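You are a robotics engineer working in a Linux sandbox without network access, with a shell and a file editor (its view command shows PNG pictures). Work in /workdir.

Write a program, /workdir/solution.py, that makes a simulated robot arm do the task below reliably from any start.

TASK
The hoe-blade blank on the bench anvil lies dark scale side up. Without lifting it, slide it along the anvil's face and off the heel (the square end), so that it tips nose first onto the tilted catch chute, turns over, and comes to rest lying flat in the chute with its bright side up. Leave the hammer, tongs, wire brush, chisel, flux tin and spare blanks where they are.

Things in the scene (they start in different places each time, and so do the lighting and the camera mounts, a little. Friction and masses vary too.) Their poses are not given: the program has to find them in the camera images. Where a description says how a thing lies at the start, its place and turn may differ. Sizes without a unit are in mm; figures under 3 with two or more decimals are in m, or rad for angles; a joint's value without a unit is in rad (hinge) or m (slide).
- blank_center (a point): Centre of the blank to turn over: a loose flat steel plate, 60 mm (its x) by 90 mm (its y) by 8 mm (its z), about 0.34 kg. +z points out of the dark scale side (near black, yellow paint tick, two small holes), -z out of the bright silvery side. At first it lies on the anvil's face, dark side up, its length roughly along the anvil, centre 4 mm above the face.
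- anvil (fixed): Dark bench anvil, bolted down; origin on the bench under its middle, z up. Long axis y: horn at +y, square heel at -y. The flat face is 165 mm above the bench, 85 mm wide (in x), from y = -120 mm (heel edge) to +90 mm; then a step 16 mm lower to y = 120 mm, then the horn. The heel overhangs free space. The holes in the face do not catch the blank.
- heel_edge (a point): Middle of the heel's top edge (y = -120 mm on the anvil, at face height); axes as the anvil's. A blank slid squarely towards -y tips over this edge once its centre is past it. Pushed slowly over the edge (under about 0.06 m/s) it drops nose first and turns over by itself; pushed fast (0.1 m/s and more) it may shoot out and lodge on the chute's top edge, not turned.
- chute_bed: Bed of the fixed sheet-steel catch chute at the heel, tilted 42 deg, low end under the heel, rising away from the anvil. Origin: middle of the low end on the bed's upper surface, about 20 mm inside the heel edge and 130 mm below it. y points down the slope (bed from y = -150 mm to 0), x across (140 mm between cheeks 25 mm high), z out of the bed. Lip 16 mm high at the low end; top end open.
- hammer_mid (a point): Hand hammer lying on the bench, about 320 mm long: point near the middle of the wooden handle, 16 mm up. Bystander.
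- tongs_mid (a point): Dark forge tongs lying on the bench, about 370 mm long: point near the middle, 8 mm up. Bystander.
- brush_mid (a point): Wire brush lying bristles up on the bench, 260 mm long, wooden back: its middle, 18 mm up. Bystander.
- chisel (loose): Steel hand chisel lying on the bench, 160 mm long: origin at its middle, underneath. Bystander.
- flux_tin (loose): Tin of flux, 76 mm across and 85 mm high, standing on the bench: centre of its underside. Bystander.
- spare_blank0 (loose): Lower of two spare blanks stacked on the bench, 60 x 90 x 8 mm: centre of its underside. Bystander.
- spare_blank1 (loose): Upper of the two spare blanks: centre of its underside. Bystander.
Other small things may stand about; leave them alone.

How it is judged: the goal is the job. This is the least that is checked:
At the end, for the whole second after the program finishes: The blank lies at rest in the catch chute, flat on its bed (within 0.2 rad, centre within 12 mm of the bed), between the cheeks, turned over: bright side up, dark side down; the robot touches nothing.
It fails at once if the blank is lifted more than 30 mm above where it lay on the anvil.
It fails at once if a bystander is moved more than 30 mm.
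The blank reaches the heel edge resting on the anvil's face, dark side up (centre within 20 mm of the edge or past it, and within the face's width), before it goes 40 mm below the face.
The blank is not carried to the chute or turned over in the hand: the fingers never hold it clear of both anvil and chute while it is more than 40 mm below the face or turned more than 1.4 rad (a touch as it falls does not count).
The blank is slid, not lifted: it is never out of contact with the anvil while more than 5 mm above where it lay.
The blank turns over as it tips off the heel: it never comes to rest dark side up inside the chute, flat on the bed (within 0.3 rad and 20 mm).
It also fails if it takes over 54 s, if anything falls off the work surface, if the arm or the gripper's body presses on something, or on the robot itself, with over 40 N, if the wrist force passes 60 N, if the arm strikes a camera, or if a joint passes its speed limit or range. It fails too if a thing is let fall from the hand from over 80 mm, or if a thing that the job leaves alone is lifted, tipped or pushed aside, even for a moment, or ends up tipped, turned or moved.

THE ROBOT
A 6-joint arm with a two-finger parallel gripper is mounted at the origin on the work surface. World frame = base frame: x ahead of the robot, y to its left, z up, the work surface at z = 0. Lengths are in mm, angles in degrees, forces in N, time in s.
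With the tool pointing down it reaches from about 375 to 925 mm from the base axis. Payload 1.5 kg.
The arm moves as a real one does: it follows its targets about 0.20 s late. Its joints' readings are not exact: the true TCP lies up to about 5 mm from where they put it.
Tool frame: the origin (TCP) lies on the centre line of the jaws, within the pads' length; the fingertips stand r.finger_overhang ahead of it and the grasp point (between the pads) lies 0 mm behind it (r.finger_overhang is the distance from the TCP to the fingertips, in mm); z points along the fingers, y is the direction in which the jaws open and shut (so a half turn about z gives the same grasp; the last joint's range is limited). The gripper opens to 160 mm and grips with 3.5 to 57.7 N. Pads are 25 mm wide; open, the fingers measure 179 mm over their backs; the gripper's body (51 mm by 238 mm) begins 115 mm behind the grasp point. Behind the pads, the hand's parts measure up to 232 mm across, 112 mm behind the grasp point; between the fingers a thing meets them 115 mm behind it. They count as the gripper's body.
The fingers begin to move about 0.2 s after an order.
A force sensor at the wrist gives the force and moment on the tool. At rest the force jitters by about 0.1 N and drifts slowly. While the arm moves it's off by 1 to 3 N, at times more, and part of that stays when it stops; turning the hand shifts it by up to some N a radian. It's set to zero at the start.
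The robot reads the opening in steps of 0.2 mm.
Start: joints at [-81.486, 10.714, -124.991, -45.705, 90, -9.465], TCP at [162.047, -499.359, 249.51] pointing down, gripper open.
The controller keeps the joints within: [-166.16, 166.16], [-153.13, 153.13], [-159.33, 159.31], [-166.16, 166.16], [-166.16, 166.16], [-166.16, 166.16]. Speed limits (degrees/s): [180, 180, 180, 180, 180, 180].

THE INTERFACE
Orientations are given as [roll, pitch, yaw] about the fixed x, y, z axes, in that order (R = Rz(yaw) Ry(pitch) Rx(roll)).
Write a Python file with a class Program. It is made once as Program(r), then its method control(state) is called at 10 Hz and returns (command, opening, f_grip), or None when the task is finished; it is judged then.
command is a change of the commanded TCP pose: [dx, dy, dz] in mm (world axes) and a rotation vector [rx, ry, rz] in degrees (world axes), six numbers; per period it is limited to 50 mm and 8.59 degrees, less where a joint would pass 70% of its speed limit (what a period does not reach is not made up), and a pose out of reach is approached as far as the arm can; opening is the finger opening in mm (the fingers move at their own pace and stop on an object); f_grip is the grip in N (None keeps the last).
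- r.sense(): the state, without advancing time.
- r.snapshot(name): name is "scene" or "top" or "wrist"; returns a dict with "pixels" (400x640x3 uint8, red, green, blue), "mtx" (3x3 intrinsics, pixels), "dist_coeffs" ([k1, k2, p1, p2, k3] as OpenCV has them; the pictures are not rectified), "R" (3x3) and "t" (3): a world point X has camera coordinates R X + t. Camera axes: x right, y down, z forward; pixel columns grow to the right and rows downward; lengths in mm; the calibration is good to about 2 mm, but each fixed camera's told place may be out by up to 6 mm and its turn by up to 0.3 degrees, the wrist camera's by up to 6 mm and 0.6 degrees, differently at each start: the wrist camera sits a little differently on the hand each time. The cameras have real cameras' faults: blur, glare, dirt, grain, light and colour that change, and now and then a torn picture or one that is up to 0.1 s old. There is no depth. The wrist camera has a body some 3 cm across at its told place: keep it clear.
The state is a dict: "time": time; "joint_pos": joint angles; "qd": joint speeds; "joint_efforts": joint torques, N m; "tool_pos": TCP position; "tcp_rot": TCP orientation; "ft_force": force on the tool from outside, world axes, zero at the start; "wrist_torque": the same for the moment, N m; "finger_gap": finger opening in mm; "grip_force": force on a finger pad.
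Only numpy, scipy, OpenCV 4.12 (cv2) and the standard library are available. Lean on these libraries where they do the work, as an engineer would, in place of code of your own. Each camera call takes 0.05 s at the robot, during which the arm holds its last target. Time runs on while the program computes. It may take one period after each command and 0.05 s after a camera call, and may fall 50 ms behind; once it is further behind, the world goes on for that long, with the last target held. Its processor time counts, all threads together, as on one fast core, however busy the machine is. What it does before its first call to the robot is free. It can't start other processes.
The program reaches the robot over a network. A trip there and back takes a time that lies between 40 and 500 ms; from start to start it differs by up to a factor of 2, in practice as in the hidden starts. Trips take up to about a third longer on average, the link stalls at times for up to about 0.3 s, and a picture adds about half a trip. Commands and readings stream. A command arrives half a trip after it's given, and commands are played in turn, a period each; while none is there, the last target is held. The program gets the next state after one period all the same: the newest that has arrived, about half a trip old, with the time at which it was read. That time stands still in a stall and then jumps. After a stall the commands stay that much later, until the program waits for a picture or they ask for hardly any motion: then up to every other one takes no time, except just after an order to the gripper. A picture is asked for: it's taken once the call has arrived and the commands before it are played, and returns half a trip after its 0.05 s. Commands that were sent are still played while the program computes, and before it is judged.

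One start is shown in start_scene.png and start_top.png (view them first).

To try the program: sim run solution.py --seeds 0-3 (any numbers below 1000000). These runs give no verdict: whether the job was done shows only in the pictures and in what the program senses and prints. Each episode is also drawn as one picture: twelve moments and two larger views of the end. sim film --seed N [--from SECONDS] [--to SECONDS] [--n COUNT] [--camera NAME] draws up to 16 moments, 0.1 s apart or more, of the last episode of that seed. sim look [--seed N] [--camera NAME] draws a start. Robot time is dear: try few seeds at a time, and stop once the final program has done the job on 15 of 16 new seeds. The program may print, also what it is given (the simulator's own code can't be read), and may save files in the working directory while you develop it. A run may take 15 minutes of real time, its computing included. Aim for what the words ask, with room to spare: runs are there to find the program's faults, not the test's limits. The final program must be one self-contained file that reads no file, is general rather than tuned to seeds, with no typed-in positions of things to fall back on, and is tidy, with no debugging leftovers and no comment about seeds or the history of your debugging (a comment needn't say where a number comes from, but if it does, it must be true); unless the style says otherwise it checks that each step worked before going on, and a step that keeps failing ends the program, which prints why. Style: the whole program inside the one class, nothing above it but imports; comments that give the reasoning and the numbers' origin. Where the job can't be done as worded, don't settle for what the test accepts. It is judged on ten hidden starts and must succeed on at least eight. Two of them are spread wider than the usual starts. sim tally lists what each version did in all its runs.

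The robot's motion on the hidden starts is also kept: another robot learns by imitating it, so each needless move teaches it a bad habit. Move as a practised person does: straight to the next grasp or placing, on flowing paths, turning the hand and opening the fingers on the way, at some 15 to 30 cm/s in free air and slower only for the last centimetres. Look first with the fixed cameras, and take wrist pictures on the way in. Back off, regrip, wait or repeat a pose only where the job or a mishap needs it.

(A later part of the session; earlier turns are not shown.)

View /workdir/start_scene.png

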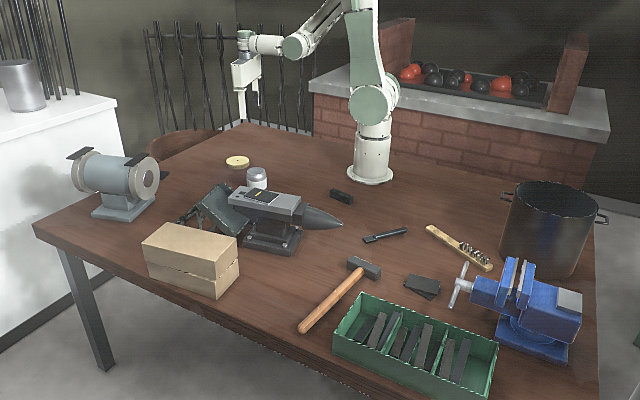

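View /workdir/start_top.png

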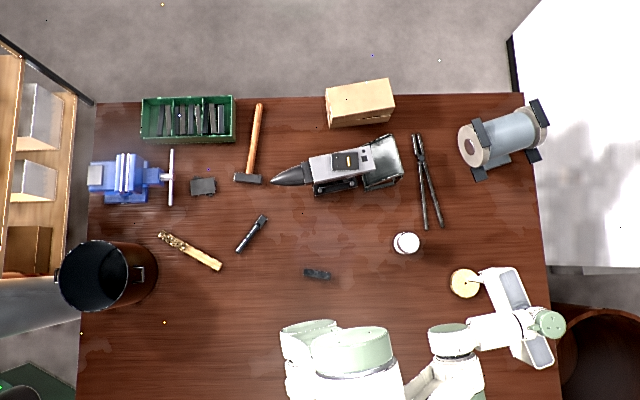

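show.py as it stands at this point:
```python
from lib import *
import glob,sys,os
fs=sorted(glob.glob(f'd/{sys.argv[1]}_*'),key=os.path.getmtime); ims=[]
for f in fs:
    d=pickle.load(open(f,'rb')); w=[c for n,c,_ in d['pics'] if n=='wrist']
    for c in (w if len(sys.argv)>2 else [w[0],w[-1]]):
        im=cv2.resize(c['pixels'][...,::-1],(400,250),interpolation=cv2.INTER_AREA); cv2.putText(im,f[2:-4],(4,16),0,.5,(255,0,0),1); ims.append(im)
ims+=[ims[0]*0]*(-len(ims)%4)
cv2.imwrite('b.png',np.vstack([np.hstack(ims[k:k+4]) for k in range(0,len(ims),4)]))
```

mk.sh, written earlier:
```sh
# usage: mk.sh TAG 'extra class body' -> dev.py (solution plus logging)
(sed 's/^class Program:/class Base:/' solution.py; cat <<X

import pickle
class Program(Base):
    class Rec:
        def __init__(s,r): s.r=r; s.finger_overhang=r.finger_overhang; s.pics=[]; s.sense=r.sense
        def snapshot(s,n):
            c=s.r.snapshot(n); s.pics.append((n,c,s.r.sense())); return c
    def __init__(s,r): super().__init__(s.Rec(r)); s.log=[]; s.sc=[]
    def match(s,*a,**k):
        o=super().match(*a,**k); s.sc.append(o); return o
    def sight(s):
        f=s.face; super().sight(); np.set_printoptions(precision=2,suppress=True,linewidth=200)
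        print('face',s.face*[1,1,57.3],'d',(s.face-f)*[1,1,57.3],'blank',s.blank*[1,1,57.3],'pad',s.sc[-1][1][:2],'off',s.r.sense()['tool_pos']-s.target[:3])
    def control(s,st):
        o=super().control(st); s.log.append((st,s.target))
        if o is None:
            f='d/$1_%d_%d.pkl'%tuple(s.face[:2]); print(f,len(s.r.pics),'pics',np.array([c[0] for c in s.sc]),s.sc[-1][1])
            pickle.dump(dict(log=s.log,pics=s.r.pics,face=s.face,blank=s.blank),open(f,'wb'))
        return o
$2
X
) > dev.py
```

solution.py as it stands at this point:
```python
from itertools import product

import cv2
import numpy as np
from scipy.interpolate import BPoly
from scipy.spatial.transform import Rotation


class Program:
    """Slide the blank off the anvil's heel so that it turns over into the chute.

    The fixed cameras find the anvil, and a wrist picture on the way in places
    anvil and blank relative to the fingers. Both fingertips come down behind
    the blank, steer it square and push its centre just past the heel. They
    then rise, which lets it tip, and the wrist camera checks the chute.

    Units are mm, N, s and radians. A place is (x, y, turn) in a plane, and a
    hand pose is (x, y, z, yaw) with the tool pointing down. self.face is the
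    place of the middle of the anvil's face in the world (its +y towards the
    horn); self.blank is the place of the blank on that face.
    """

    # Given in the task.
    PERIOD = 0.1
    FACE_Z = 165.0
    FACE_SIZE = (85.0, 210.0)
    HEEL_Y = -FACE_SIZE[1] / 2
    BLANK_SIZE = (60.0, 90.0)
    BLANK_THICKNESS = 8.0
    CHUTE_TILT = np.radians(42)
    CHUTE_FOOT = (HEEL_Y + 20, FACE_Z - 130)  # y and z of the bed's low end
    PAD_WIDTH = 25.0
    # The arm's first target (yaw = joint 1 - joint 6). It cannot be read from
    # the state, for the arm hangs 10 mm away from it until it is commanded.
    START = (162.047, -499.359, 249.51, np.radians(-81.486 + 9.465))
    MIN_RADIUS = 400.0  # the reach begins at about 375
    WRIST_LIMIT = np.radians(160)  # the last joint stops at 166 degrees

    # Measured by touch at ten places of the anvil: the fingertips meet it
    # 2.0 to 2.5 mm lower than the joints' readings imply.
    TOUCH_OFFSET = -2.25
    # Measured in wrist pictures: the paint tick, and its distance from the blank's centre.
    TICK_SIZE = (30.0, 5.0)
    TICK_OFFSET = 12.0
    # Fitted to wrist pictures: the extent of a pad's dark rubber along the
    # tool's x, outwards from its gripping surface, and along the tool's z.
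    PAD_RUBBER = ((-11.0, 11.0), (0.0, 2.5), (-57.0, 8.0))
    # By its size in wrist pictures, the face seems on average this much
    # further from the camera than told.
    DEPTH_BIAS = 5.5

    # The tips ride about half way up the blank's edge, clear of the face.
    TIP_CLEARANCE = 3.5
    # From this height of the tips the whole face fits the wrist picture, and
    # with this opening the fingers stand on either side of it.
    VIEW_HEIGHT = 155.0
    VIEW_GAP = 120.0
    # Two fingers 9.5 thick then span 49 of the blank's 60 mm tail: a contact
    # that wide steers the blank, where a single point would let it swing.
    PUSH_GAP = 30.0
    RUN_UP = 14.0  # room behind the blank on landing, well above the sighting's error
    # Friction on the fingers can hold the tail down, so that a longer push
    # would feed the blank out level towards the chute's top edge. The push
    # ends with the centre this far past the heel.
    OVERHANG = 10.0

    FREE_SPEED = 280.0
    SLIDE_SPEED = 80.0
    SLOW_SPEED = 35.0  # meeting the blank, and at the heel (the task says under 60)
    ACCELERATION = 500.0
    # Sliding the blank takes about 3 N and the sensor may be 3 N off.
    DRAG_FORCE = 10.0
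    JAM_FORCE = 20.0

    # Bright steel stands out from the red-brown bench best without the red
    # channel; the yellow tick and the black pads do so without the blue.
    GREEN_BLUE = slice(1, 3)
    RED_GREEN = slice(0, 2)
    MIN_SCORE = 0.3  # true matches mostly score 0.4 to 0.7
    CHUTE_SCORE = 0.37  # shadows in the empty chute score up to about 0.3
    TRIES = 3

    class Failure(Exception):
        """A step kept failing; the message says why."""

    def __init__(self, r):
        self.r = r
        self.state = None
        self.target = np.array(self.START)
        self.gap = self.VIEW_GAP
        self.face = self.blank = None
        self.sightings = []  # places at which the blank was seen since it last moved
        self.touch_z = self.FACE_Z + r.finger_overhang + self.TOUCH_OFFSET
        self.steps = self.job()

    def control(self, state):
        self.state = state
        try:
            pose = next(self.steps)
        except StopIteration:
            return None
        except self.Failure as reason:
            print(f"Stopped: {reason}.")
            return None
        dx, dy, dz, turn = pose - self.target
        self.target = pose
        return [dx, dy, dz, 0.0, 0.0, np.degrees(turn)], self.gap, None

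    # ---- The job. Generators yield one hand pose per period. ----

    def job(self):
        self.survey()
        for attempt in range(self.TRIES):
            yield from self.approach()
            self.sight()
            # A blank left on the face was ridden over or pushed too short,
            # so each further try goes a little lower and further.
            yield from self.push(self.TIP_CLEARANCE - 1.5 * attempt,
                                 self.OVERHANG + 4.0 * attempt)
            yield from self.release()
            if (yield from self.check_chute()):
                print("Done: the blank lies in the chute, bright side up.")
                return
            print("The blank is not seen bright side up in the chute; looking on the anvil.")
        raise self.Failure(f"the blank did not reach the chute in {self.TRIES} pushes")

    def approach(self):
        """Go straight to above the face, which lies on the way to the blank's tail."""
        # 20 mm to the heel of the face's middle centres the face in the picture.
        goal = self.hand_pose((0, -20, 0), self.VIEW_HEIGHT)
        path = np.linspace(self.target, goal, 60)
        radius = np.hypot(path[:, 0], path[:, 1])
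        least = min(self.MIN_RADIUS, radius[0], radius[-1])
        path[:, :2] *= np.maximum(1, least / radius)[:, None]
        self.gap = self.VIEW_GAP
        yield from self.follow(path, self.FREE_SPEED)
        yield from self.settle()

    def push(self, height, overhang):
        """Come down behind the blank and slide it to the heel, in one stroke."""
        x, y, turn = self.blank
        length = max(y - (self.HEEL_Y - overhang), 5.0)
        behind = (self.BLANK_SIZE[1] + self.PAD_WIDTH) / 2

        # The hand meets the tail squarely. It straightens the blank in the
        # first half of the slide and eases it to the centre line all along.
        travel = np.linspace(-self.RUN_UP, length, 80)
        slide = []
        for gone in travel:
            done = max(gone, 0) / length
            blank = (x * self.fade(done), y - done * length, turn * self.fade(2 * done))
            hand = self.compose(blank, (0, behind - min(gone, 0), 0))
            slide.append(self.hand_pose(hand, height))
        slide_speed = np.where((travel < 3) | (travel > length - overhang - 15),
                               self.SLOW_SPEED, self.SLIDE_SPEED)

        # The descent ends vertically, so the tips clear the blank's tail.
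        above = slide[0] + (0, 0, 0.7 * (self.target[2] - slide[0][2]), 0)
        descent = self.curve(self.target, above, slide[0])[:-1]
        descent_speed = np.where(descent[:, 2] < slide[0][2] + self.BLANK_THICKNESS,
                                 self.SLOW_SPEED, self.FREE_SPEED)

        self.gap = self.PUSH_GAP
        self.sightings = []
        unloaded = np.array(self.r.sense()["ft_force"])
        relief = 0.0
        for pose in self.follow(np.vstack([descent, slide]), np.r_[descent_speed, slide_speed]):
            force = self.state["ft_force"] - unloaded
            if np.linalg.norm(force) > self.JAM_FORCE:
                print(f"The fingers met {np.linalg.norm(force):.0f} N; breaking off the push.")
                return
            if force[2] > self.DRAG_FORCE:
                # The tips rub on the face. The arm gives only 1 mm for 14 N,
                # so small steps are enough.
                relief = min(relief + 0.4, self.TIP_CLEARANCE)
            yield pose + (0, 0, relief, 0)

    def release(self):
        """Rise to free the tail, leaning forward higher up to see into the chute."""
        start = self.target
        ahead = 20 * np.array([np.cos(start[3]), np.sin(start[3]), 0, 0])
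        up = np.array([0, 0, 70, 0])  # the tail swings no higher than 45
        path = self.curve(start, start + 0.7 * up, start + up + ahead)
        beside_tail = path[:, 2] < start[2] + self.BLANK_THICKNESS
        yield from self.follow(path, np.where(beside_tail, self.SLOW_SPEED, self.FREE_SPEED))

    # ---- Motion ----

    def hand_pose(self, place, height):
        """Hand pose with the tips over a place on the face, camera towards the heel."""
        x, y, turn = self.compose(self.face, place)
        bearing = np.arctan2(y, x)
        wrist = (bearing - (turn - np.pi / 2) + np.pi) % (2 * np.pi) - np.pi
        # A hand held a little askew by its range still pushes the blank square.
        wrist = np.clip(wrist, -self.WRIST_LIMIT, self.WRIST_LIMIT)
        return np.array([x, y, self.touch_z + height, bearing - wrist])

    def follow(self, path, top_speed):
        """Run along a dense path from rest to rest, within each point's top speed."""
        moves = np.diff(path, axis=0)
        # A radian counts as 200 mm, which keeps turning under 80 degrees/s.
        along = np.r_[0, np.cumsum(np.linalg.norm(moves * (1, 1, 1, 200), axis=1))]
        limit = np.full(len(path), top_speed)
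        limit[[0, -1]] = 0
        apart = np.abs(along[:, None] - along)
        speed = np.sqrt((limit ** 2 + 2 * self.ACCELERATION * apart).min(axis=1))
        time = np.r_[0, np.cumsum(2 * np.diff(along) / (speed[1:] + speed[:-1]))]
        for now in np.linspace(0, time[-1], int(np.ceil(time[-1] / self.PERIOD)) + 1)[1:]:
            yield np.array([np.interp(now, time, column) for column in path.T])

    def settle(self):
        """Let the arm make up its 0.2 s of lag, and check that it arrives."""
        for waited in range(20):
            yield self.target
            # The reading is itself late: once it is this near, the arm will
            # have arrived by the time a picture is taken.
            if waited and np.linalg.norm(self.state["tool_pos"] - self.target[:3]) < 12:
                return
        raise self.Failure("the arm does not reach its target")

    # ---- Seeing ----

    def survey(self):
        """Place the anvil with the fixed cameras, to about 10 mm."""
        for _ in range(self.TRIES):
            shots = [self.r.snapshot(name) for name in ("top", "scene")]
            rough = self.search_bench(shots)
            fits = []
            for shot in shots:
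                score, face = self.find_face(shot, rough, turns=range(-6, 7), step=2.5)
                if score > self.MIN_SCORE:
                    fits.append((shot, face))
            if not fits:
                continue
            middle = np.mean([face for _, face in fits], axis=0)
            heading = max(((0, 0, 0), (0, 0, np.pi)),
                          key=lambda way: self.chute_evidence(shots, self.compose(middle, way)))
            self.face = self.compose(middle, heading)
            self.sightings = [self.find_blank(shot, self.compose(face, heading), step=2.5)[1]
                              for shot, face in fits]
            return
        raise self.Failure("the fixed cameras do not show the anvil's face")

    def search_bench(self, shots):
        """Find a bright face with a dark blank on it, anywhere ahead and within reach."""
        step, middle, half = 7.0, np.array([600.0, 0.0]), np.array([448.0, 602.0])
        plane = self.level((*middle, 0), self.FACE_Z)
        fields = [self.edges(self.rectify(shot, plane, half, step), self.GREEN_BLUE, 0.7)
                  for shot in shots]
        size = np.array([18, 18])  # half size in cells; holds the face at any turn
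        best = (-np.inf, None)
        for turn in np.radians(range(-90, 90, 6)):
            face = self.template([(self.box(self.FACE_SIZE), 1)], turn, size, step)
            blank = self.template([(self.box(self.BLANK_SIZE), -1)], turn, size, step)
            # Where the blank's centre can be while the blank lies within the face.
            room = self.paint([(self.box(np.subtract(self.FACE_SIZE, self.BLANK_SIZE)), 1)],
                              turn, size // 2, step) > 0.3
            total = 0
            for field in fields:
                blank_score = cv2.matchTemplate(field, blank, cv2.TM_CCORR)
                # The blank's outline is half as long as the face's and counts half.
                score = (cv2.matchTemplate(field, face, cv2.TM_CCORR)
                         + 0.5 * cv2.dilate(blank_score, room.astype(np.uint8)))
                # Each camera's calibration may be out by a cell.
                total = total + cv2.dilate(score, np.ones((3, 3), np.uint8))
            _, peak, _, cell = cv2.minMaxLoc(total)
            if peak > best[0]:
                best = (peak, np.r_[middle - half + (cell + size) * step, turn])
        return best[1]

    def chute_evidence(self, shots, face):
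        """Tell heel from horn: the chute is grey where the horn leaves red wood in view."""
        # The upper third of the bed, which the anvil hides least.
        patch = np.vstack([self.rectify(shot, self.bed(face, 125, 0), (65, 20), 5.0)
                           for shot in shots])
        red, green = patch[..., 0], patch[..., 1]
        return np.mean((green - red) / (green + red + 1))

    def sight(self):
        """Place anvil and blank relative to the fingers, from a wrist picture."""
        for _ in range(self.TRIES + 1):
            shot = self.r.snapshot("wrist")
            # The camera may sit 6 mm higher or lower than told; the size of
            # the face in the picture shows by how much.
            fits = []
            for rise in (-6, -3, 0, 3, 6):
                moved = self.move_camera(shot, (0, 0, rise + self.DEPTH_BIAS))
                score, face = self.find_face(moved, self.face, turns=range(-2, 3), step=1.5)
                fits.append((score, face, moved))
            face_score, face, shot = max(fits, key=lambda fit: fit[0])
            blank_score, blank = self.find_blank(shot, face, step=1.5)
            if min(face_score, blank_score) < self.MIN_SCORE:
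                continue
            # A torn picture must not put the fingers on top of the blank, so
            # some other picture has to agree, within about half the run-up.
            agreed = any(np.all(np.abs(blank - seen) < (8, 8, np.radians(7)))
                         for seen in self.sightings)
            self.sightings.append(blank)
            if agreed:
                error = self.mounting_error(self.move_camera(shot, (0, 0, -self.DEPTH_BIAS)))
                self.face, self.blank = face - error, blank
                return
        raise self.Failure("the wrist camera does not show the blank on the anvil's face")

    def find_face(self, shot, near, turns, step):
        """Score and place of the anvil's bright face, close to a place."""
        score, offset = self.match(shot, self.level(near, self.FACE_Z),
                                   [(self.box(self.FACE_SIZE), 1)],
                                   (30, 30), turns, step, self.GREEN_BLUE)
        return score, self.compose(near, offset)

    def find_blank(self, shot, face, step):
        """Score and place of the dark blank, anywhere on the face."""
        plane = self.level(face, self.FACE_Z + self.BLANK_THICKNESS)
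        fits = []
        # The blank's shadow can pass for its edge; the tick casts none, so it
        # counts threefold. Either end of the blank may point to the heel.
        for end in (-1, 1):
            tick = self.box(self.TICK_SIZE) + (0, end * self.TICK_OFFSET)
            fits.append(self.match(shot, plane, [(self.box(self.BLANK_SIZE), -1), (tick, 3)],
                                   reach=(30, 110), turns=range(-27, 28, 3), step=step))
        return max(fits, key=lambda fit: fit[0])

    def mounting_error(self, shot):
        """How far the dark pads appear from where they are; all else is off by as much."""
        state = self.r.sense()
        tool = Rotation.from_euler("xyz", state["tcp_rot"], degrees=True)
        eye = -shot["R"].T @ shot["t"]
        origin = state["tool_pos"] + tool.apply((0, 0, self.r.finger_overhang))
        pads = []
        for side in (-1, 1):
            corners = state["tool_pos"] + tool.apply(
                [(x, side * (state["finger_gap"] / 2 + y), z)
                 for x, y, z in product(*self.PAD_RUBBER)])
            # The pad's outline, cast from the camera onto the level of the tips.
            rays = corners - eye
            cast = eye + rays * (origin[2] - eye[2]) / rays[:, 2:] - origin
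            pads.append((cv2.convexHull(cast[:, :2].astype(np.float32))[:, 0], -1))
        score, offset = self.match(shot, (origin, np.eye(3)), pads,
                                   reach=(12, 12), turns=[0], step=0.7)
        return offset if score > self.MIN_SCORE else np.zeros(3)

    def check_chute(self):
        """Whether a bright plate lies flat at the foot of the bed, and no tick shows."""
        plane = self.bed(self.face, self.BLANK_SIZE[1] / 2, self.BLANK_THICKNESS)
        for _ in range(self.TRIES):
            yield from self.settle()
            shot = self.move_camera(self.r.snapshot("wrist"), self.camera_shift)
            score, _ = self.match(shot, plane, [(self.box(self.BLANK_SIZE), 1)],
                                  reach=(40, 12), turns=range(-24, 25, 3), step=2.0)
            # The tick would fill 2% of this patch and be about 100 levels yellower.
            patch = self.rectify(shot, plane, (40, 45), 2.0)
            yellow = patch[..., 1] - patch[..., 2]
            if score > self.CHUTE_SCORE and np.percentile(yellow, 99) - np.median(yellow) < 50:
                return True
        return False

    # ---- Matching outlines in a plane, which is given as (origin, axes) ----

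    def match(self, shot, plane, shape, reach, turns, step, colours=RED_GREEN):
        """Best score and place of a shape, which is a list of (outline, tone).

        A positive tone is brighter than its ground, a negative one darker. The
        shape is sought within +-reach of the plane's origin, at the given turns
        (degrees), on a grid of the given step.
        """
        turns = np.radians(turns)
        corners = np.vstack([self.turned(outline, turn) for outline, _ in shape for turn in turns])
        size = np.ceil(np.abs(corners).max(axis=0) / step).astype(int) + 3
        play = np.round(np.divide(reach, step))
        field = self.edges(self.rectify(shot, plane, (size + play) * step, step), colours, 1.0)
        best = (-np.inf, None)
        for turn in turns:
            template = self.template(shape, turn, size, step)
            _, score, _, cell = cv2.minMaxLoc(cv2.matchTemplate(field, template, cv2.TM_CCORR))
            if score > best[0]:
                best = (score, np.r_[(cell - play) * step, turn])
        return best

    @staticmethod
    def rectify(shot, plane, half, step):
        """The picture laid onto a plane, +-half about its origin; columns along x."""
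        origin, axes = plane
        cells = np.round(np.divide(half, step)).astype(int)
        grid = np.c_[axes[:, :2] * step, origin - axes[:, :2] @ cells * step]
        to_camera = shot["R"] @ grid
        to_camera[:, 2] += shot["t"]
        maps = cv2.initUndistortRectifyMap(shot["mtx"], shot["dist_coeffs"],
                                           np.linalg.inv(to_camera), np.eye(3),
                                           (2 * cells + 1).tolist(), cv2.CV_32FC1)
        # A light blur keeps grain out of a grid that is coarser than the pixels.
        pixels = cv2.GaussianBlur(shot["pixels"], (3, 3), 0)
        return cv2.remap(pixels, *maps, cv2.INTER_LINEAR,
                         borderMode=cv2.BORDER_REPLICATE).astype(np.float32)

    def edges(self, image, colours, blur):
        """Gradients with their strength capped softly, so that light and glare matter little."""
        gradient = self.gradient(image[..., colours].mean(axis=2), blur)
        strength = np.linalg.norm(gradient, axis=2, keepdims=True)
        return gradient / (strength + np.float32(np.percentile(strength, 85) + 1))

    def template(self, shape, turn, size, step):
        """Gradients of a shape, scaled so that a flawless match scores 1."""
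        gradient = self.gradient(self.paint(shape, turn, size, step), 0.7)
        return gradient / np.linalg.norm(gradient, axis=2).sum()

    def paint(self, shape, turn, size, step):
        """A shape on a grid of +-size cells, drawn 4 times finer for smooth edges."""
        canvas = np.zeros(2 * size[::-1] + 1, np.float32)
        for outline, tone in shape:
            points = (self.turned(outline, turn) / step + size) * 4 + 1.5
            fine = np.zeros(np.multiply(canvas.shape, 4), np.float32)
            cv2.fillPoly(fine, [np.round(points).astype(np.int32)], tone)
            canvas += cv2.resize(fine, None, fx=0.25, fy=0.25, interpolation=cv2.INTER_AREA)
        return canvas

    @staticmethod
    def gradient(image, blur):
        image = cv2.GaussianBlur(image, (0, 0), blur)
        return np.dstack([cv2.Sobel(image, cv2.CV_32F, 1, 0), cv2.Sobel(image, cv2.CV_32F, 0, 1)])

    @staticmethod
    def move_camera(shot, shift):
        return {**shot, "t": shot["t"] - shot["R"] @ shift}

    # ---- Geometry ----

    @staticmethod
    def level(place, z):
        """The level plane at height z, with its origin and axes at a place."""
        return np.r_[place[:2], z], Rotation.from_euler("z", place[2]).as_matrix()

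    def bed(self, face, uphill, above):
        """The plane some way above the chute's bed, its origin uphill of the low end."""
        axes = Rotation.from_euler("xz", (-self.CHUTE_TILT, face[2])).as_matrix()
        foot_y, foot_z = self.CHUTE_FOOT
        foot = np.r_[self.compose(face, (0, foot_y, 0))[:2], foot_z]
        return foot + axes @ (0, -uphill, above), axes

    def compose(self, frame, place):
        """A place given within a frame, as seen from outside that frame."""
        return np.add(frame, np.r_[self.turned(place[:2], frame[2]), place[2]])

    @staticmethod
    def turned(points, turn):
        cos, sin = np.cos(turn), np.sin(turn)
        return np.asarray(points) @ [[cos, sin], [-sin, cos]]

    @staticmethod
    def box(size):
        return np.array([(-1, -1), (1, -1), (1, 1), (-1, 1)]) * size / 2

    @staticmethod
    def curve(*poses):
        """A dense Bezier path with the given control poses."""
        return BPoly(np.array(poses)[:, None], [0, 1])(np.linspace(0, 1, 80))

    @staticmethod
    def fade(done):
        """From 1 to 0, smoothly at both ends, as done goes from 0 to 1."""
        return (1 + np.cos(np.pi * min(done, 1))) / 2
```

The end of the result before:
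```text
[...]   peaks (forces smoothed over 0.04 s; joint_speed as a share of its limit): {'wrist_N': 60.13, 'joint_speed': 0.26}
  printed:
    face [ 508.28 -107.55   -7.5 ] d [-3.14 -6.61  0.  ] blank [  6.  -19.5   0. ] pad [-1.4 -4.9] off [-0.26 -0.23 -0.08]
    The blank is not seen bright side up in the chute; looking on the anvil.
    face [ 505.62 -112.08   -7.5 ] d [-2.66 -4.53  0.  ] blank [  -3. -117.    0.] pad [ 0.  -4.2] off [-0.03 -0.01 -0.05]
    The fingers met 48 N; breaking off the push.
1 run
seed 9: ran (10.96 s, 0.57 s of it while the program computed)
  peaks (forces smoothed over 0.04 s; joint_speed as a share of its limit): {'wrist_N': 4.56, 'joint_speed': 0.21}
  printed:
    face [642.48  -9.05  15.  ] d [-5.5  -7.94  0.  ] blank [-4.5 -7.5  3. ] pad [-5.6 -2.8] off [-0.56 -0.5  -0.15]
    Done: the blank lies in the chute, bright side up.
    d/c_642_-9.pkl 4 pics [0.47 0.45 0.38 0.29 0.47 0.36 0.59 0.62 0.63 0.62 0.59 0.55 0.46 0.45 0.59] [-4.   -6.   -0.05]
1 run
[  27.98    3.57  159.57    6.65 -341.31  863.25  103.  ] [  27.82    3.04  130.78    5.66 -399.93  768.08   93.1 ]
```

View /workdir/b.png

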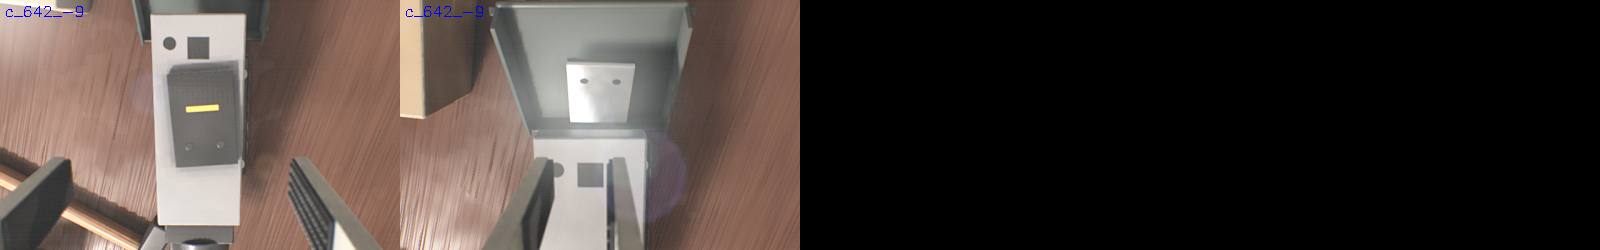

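```bash
cd /workdir; python3 - <<'E'
s=open('solution.py').read()
def rep(a,b):
    global s
    assert s.count(a)==1,(s.count(a),a); s=s.replace(a,b)
a=s.index("    def sight("); b=s.index("    def find_face")
s=s[:a]+'''    def sight(self):
        """Place anvil and blank relative to the fingers, from a wrist picture."""
        for _ in range(self.TRIES + 1):
            shot = self.r.snapshot("wrist")
            # The anvil is bolted down, and a pushed blank may hide its heel,
            # so its place from the first sighting is kept for further tries.
            face, shift = self.face, self.camera_shift
            if shift is None:
                score, face, shift = self.register(shot)
                if score < self.MIN_SCORE:
                    continue
            score, blank, end = self.find_blank(self.move_camera(shot, shift), face, step=1.5)
            # A blank with its centre clearly past the heel could not lie there.
            if score < self.MIN_SCORE or blank[1] < self.HEEL_Y - 5:
                continue
            # A torn picture must not put the fingers on top of the blank, so
            # some other picture has to agree, within about half the run-up.
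            if any(np.all(np.abs(blank - seen) < (8, 8, np.radians(7))) for seen in self.sightings):
                self.face, self.camera_shift = face, shift
                self.blank, self.tick_ends = blank, (end,)
                return
            self.sightings.append(blank)
        raise self.Failure("the wrist camera does not show the blank on the anvil's face")

    def register(self, shot):
        """Score and place of the face in a wrist picture, and the camera's correction."""
        # The camera may sit 6 mm higher or lower than told; the size of the
        # face in the picture shows by how much.
        fits = []
        for rise in (-6, -3, 0, 3, 6):
            moved = self.move_camera(shot, (0, 0, rise + self.DEPTH_BIAS))
            fits.append((*self.find_face(moved, self.face, turns=range(-2, 3), step=1.5), rise))
        score, face, rise = max(fits, key=lambda fit: fit[0])
        error = self.mounting_error(self.move_camera(shot, (0, 0, rise)))
        return score, face - error, np.r_[-error[:2], rise + self.DEPTH_BIAS]

'''+s[b:]
a=s.index("    def find_blank("); b=s.index("    def mounting_error")
s=s[:a]+'''    def find_blank(self, shot, face, step):
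        """Score and place of the dark blank on the face, and the end that its tick is nearer."""
        top = self.FACE_Z + self.BLANK_THICKNESS
        fits = []
        for end in self.tick_ends:
            tick = (0, end * self.TICK_OFFSET, 0)
            # The blank's shadow can pass for its edge. The tick casts none,
            # so its 70 mm of outline are made to outweigh the blank's 300.
            shape = [(self.box(self.BLANK_SIZE), -1), (self.box(self.TICK_SIZE) + tick[:2], 5)]
            score, place = self.match(shot, self.level(face, top), shape,
                                      reach=(30, 110), turns=range(-27, 28, 3), step=step)
            fits.append((score, self.compose(place, tick)))
        score, mark = max(fits, key=lambda fit: fit[0])

        # The plate runs on for 57 mm on one side of the tick and ends after 33
        # on the other: a strip from 22 to 50 mm is even only on the long side.
        def unevenness(end):
            strip = self.compose(self.compose(face, mark), (0, -36 * end, 0))
            patch = self.rectify(shot, self.level(strip, top), (20, 14), 2.0)
            return detrend(patch.mean(axis=(1, 2))).std()  # a steady slope is only glare

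        end = min(self.tick_ends, key=unevenness)
        return score, self.compose(mark, (0, -end * self.TICK_OFFSET, 0)), end

'''+s[b:]
rep('''        self.sightings = []  # places''','''        self.tick_ends = (-1, 1)  # the tick may be nearer the heel (-1) or the horn (1)
        self.sightings = []  # places''')
rep('''            yield from self.approach()
''','''            # Standing 20 mm heelward of the face's middle centres the face in
            # the picture; 45 mm also takes in a blank that overhangs the heel.
            yield from self.approach(45 if attempt else 20)
''')
rep("def approach(self):","def approach(self, heelward):")
rep('''        # 20 mm to the heel of the face's middle centres the face in the picture.
        goal = self.hand_pose((0, -20, 0)''','''        goal = self.hand_pose((0, -heelward, 0)''')
open('solution.py','w').write(s)
E
bash mk.sh h '    def push(s,h,o): return super().push(h,-6 if o==10 else o)'; sim run dev.py --seeds 17,4 | grep -v drawn
python3 show.py h all
```

View /workdir/b.png

```bash
cd /workdir; sed -n 1,215p solution.py; awk 'length>100' solution.py
```

```text
seed 17: ran (17.37 s, 0.57 s of it while the program computed)
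  peaks (forces smoothed over 0.04 s; joint_speed as a share of its limit): {'wrist_N': 4.89, 'joint_speed': 0.26}
  printed:
    face [ 507.58 -108.25   -7.5 ] d [-3.84 -7.31  0.  ] blank [  6.  -19.5   0. ] pad [  6.  -43.5] off [-0.24 -0.19 -0.07]
    The blank is not seen bright side up in the chute; looking on the anvil.
    face [ 507.58 -108.25   -7.5 ] d [0. 0. 0.] blank [ -3.  -97.5  -3. ] pad [ -3.  -97.5] off [-0.07 -0.05 -0.16]
    Done: the blank lies in the chute, bright side up.
    d/h_507_-108.pkl 9 pics [0.56 0.47 0.44 0.34 0.41 0.24 0.59 0.61 0.61 0.58 0.53 0.52 0.56 0.52 0.24 0.22 0.23 0.53 0.52 0.59] [-4.   -6.    0.05]
seed 4: ran (17.67 s, 0.72 s of it while the program computed)
  peaks (forces smoothed over 0.04 s; joint_speed as a share of its limit): {'wrist_N': 3.25, 'joint_speed': 0.27}
  printed:
    face [ 652.93 -106.84  -23.5 ] d [ 7.5  -0.32  0.  ] blank [ 1.5 40.5 -3. ] pad [ 1.5 40.5] off [-0.18 -0.16 -0.04]
    The blank is not seen bright side up in the chute; looking on the anvil.
    face [ 652.93 -106.84  -23.5 ] d [0. 0. 0.] blank [  0.  -97.5   0. ] pad [  0.  -97.5] off [-0.19 -0.19 -0.43]
    Done: the blank lies in the chute, bright side up.
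    d/h_652_-106.pkl 9 pics [0.55 0.4  0.36 0.51 0.36 0.5  0.46 0.5  0.56 0.6  0.61 0.6  0.47 0.55 0.22 0.22 0.22 0.57 0.57 0.55] [-2.   -6.   -0.05]
2 run
```

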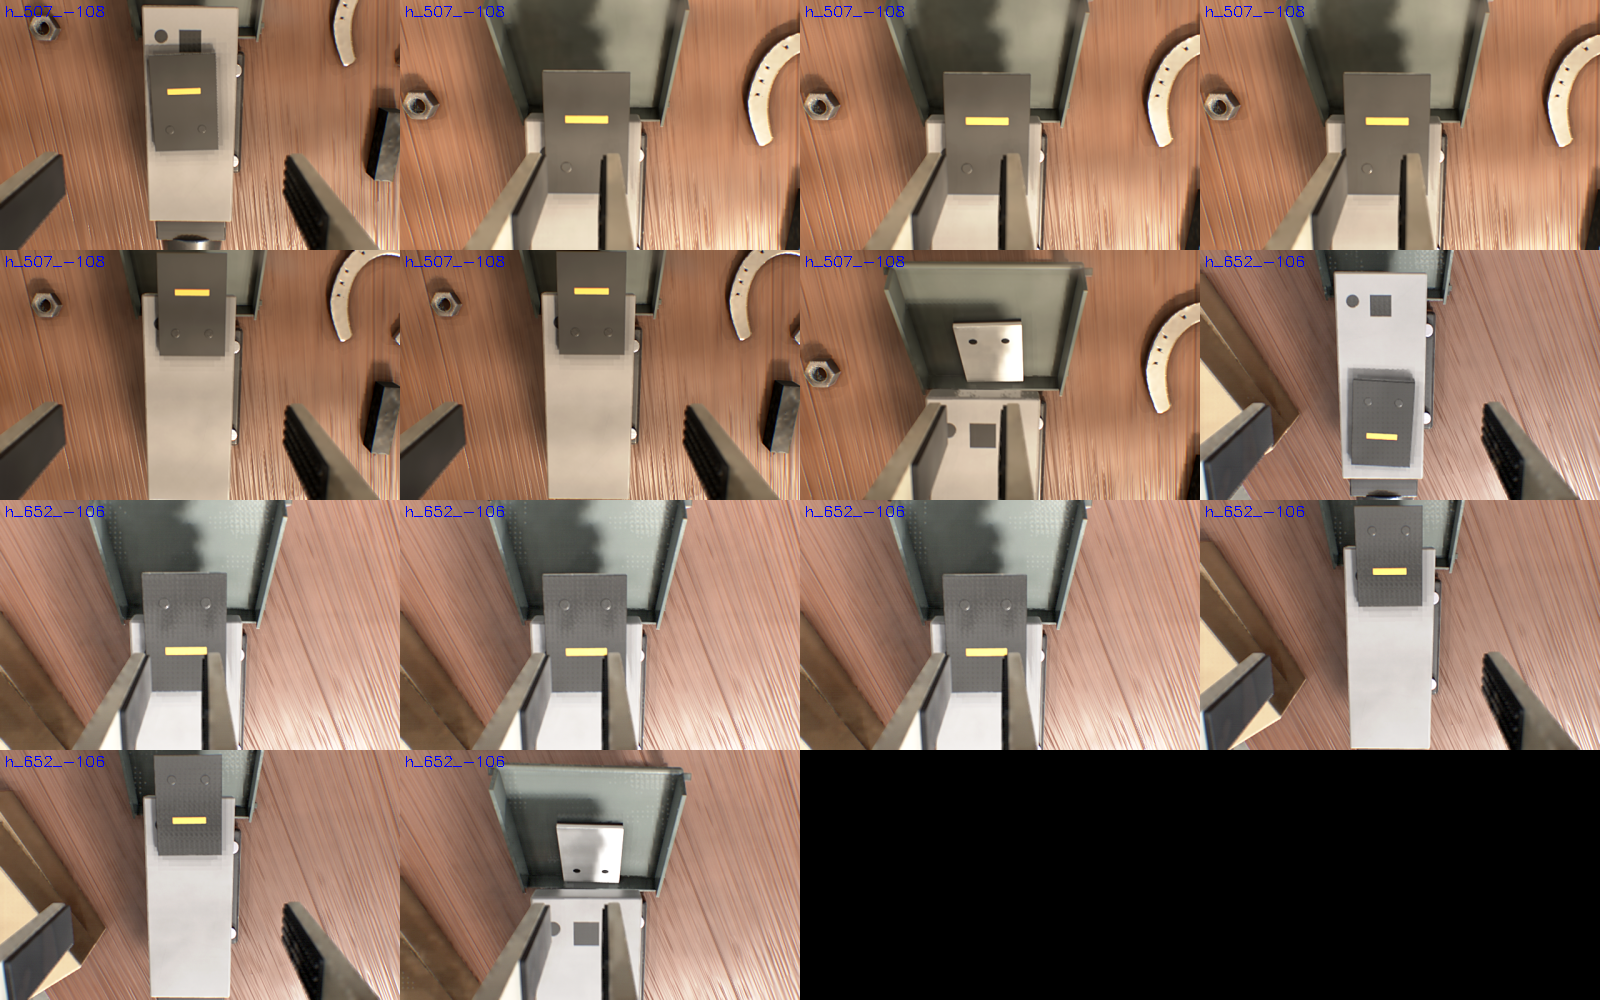

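```text
from itertools import product

import cv2
import numpy as np
from scipy.interpolate import BPoly
from scipy.signal import detrend
from scipy.spatial.transform import Rotation


class Program:
    """Slide the blank off the anvil's heel so that it turns over into the chute.

    The fixed cameras find the anvil, and a wrist picture on the way in places
    anvil and blank relative to the fingers. Both fingertips come down behind
    the blank, steer it square and push its centre just past the heel. They
    then rise, which lets it tip, and the wrist camera checks the chute.

    Units are mm, N, s and radians. A place is (x, y, turn) in a plane, and a
    hand pose is (x, y, z, yaw) with the tool pointing down. self.face is the
    place of the middle of the anvil's face in the world (its +y towards the
    horn); self.blank is the place of the blank on that face.
    """

    # Given in the task.
    PERIOD = 0.1
    FACE_Z = 165.0
    FACE_SIZE = (85.0, 210.0)
    HEEL_Y = -FACE_SIZE[1] / 2
    BLANK_SIZE = (60.0, 90.0)
    BLANK_THICKNESS = 8.0
    CHUTE_TILT = np.radians(42)
    CHUTE_FOOT = (HEEL_Y + 20, FACE_Z - 130)  # y and z of the bed's low end
    PAD_WIDTH = 25.0
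    # The arm's first target (yaw = joint 1 - joint 6). It cannot be read from
    # the state, for the arm hangs 10 mm away from it until it is commanded.
    START = (162.047, -499.359, 249.51, np.radians(-81.486 + 9.465))
    MIN_RADIUS = 400.0  # the reach begins at about 375
    WRIST_LIMIT = np.radians(160)  # the last joint stops at 166 degrees

    # From the joints' readings: the TCP lies this far beside the first joint's heading.
    ARM_OFFSET = 86.3
    # Measured by touch at ten places of the anvil: the fingertips meet it
    # 2.0 to 2.5 mm lower than the joints' readings imply.
    TOUCH_OFFSET = -2.25
    # Measured in wrist pictures: the paint tick, and its distance from the blank's centre.
    TICK_SIZE = (30.0, 5.0)
    TICK_OFFSET = 12.0
    # Fitted to wrist pictures: the extent of a pad's dark rubber along the
    # tool's x, outwards from its gripping surface, and along the tool's z.
    PAD_RUBBER = ((-11.0, 11.0), (0.0, 2.5), (-57.0, 8.0))
    # By its size in wrist pictures, the face seems on average this much
    # further from the camera than told.
    DEPTH_BIAS = 5.5

    # The tips ride about half way up the blank's edge, clear of the face.
    TIP_CLEARANCE = 3.5
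    # From this height of the tips the whole face fits the wrist picture, and
    # with this opening the fingers stand on either side of it.
    VIEW_HEIGHT = 155.0
    VIEW_GAP = 120.0
    # Two fingers 9.5 thick then span 49 of the blank's 60 mm tail: a contact
    # that wide steers the blank, where a single point would let it swing.
    PUSH_GAP = 30.0
    RUN_UP = 14.0  # room behind the blank on landing, well above the sighting's error
    # Friction on the fingers can hold the tail down, so that a longer push
    # would feed the blank out level towards the chute's top edge. The push
    # ends with the centre this far past the heel.
    OVERHANG = 10.0

    FREE_SPEED = 280.0
    SLIDE_SPEED = 80.0
    SLOW_SPEED = 35.0  # meeting the blank, and at the heel (the task says under 60)
    ACCELERATION = 500.0
    # Sliding the blank takes about 3 N and the sensor may be 3 N off.
    DRAG_FORCE = 10.0
    JAM_FORCE = 20.0

    # Bright steel stands out from the red-brown bench best without the red
    # channel; the yellow tick and the black pads do so without the blue.
    GREEN_BLUE = slice(1, 3)
    RED_GREEN = slice(0, 2)
    MIN_SCORE = 0.3  # true matches mostly score 0.4 to 0.7
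    CHUTE_SCORE = 0.37  # shadows in the empty chute score up to about 0.3
    TRIES = 3

    class Failure(Exception):
        """A step kept failing; the message says why."""

    def __init__(self, r):
        self.r = r
        self.state = None
        self.target = np.array(self.START)
        self.gap = self.VIEW_GAP
        self.face = self.blank = None
        self.camera_shift = None  # correction to the wrist camera's told place
        self.tick_ends = (-1, 1)  # the tick may be nearer the heel (-1) or the horn (1)
        self.sightings = []  # places at which the blank was seen since it last moved
        self.touch_z = self.FACE_Z + r.finger_overhang + self.TOUCH_OFFSET
        self.steps = self.job()

    def control(self, state):
        self.state = state
        try:
            pose = next(self.steps)
        except StopIteration:
            return None
        except self.Failure as reason:
            print(f"Stopped: {reason}.")
            return None
        dx, dy, dz, turn = pose - self.target
        self.target = pose
        return [dx, dy, dz, 0.0, 0.0, np.degrees(turn)], self.gap, None

    # ---- The job. Generators yield one hand pose per period. ----

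    def job(self):
        self.survey()
        for attempt in range(self.TRIES):
            # Standing 20 mm heelward of the face's middle centres the face in
            # the picture; 45 mm also takes in a blank that overhangs the heel.
            yield from self.approach(45 if attempt else 20)
            self.sight()
            # A blank left on the face was ridden over or pushed too short,
            # so each further try goes a little lower and further.
            yield from self.push(self.TIP_CLEARANCE - 1.5 * attempt,
                                 self.OVERHANG + 4.0 * attempt)
            yield from self.release()
            if (yield from self.check_chute()):
                print("Done: the blank lies in the chute, bright side up.")
                return
            print("The blank is not seen bright side up in the chute; looking on the anvil.")
        raise self.Failure(f"the blank did not reach the chute in {self.TRIES} pushes")

    def approach(self, heelward):
        """Go straight to above the face, which lies on the way to the blank's tail."""
        goal = self.hand_pose((0, -heelward, 0), self.VIEW_HEIGHT)
        path = np.linspace(self.target, goal, 60)
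        radius = np.hypot(path[:, 0], path[:, 1])
        least = min(self.MIN_RADIUS, radius[0], radius[-1])
        path[:, :2] *= np.maximum(1, least / radius)[:, None]
        self.gap = self.VIEW_GAP
        yield from self.follow(path, self.FREE_SPEED)
        yield from self.settle()

    def push(self, height, overhang):
        """Come down behind the blank and slide it to the heel, in one stroke."""
        x, y, turn = self.blank
        length = max(y - (self.HEEL_Y - overhang), 5.0)
        behind = (self.BLANK_SIZE[1] + self.PAD_WIDTH) / 2

        # The hand meets the tail squarely. It straightens the blank in the
        # first half of the slide and eases it to the centre line all along.
        travel = np.linspace(-self.RUN_UP, length, 80)
        slide = []
        for gone in travel:
            done = max(gone, 0) / length
            blank = (x * self.fade(done), y - done * length, turn * self.fade(2 * done))
            hand = self.compose(blank, (0, behind - min(gone, 0), 0))
            slide.append(self.hand_pose(hand, height))
        slide_speed = np.where((travel < 3) | (travel > length - overhang - 15),
                               self.SLOW_SPEED, self.SLIDE_SPEED)

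        # The descent ends vertically, so the tips clear the blank's tail.
        above = slide[0] + (0, 0, 0.7 * (self.target[2] - slide[0][2]), 0)
        descent = self.curve(self.target, above, slide[0])[:-1]
        descent_speed = np.where(descent[:, 2] < slide[0][2] + self.BLANK_THICKNESS,
                                 self.SLOW_SPEED, self.FREE_SPEED)

        self.gap = self.PUSH_GAP
        self.sightings = []
        unloaded = np.array(self.r.sense()["ft_force"])
        relief = 0.0
        for pose in self.follow(np.vstack([descent, slide]), np.r_[descent_speed, slide_speed]):
            force = self.state["ft_force"] - unloaded
            if np.linalg.norm(force) > self.JAM_FORCE:
                print(f"The fingers met {np.linalg.norm(force):.0f} N; breaking off the push.")
                return
            if force[2] > self.DRAG_FORCE:
                # The tips rub on the face. The arm gives only 1 mm for 14 N,
                # so small steps are enough.
                relief = min(relief + 0.4, self.TIP_CLEARANCE)
            yield pose + (0, 0, relief, 0)

    def release(self):
        """Rise to free the tail, leaning forward higher up to see into the chute."""
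        start = self.target
        # From this far ahead the heel no longer hides the foot of the bed.
        ahead = 55 * np.array([np.cos(start[3]), np.sin(start[3]), 0, 0])
        up = np.array([0, 0, 70, 0])  # the tail swings no higher than 45
        path = self.curve(start, start + 0.7 * up, start + up + ahead)
        beside_tail = path[:, 2] < start[2] + self.BLANK_THICKNESS
        yield from self.follow(path, np.where(beside_tail, self.SLOW_SPEED, self.FREE_SPEED))

    # ---- Motion ----

    def hand_pose(self, place, height):
        """Hand pose with the tips over a place on the face, camera towards the heel."""
        x, y, turn = self.compose(self.face, place)
        base = np.arctan2(y, x) - np.arcsin(self.ARM_OFFSET / np.hypot(x, y))
        wrist = (base - (turn - np.pi / 2) + np.pi) % (2 * np.pi) - np.pi
        # A hand held a little askew by its range still pushes the blank square.
        wrist = np.clip(wrist, -self.WRIST_LIMIT, self.WRIST_LIMIT)
        return np.array([x, y, self.touch_z + height, base - wrist])

    def follow(self, path, top_speed):
        """Run along a dense path from rest to rest, within each point's top speed."""
        moves = np.diff(path, axis=0)
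        # A radian counts as 200 mm, which keeps turning under 80 degrees/s.
        along = np.r_[0, np.cumsum(np.linalg.norm(moves * (1, 1, 1, 200), axis=1))]
        limit = np.full(len(path), top_speed)
        limit[[0, -1]] = 0
        apart = np.abs(along[:, None] - along)
        speed = np.sqrt((limit ** 2 + 2 * self.ACCELERATION * apart).min(axis=1))
        time = np.r_[0, np.cumsum(2 * np.diff(along) / (speed[1:] + speed[:-1]))]
        for now in np.linspace(0, time[-1], int(np.ceil(time[-1] / self.PERIOD)) + 1)[1:]:
```

```bash
cd /workdir; python3 - <<'E'
s=open('solution.py').read()
def rep(a,b):
    global s
    assert s.count(a)==1,(s.count(a),a); s=s.replace(a,b)
rep('''    # Measured by touch at ten places of the anvil: the fingertips meet it
    # 2.0 to 2.5 mm lower than the joints' readings imply.
''','''    # Measured by touch, with the anvil in ten different places: at contact
    # the TCP's height reads 2.0 to 2.5 mm less than the sizes add up to.
''')
rep("which keeps turning under 80 degrees/s","which limits turning to about 80 degrees/s")
rep("# The tips rub on the face. The arm gives only 1 mm for 14 N,\n                # so small","# The tips rub on the face. The arm gives only about 1 mm for\n                # 14 N, so small")
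open('solution.py','w').write(s)
E
bash mk.sh i '    CHUTE_SCORE=2'; sim run dev.py --seeds 7 | grep -v drawn
sim run solution.py --seeds 1000-1007 | tee r1.txt
cat > ends.py <<'E'
import cv2,numpy as np,re,sys
ims=[]
for n,f in re.findall(r'seed (\d+) drawn, picture: (\S+)',open(sys.argv[1]).read()):
    im=cv2.resize(cv2.imread(f)[675:],(900,338),interpolation=cv2.INTER_AREA); cv2.putText(im,n,(4,40),0,.7,(0,255,255),2); ims.append(im)
cv2.imwrite('b.png',np.vstack([np.hstack(ims[k:k+2]) for k in range(0,len(ims)-1,2)]))
E
python3 ends.py r1.txt
```

View /workdir/b.png

```text
seed 7: ran (14.84 s, 0.66 s of it while the program computed)
  peaks (forces smoothed over 0.04 s; joint_speed as a share of its limit): {'wrist_N': 4.86, 'joint_speed': 0.29}
  printed:
    face [462.39  95.21 -15.5 ] d [ 4.64 -1.25  0.  ] blank [ 7.5 10.5 -6. ] pad [  6.  -13.5] off [-0.35 -0.44 -0.08]
    The blank is not seen bright side up in the chute; looking on the anvil.
    Stopped: the wrist camera does not show the blank on the anvil's face.
    d/i_462_95.pkl 10 pics [0.55 0.45 0.44 0.34 0.49 0.3  0.56 0.59 0.6  0.59 0.57 0.53 0.54 0.49 0.55 0.56 0.56 0.24 0.24 0.23 0.24] [ 27.  -90.   -0.1]
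1 run
seed 1000: ran (11.71 s, 0.45 s of it while the program computed)
  peaks (forces smoothed over 0.04 s; joint_speed as a share of its limit): {'wrist_N': 3.2, 'joint_speed': 0.27}
  printed:
    Done: the blank lies in the chute, bright side up.
seed 1001: ran (11.31 s, 0.45 s of it while the program computed)
  peaks (forces smoothed over 0.04 s; joint_speed as a share of its limit): {'wrist_N': 5.15, 'joint_speed': 0.26}
  printed:
    Done: the blank lies in the chute, bright side up.
seed 1002: ran (11.34 s, 0.47 s of it while the program computed)
  peaks (forces smoothed over 0.04 s; joint_speed as a share of its limit): {'wrist_N': 3.09, 'joint_speed': 0.28}
  printed:
    Done: the blank lies in the chute, bright side up.
seed 1003: ran (11.52 s, 0.45 s of it while the program computed)
  peaks (forces smoothed over 0.04 s; joint_speed as a share of its limit): {'wrist_N': 3.68, 'joint_speed': 0.2}
  printed:
    Done: the blank lies in the chute, bright side up.
seed 1004: ran (11.82 s, 0.43 s of it while the program computed)
  peaks (forces smoothed over 0.04 s; joint_speed as a share of its limit): {'wrist_N': 2.8, 'joint_speed': 0.26}
  printed:
    Done: the blank lies in the chute, bright side up.
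seed 1005: ran (11.04 s, 0.47 s of it while the program computed)
  peaks (forces smoothed over 0.04 s; joint_speed as a share of its limit): {'wrist_N': 2.27, 'joint_speed': 0.25}
  printed:
    Done: the blank lies in the chute, bright side up.
seed 1006: ran (11.03 s, 0.4 s of it while the program computed)
  peaks (forces smoothed over 0.04 s; joint_speed as a share of its limit): {'wrist_N': 2.07, 'joint_speed': 0.29}
  printed:
    Done: the blank lies in the chute, bright side up.
seed 1007: ran (11.32 s, 0.43 s of it while the program computed)
  peaks (forces smoothed over 0.04 s; joint_speed as a share of its limit): {'wrist_N': 3.18, 'joint_speed': 0.28}
  printed:
    Done: the blank lies in the chute, bright side up.
seed 1000 drawn, picture: /workdir/pics/film_54_1000.png
seed 1001 drawn, picture: /workdir/pics/film_54_1001.png
seed 1002 drawn, picture: /workdir/pics/film_54_1002.png
seed 1003 drawn, picture: /workdir/pics/film_54_1003.png
seed 1004 drawn, picture: /workdir/pics/film_54_1004.png
seed 1005 drawn, picture: /workdir/pics/film_54_1005.png
seed 1006 drawn, picture: /workdir/pics/film_54_1006.png
seed 1007 drawn, picture: /workdir/pics/film_54_1007.png
8 run
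```

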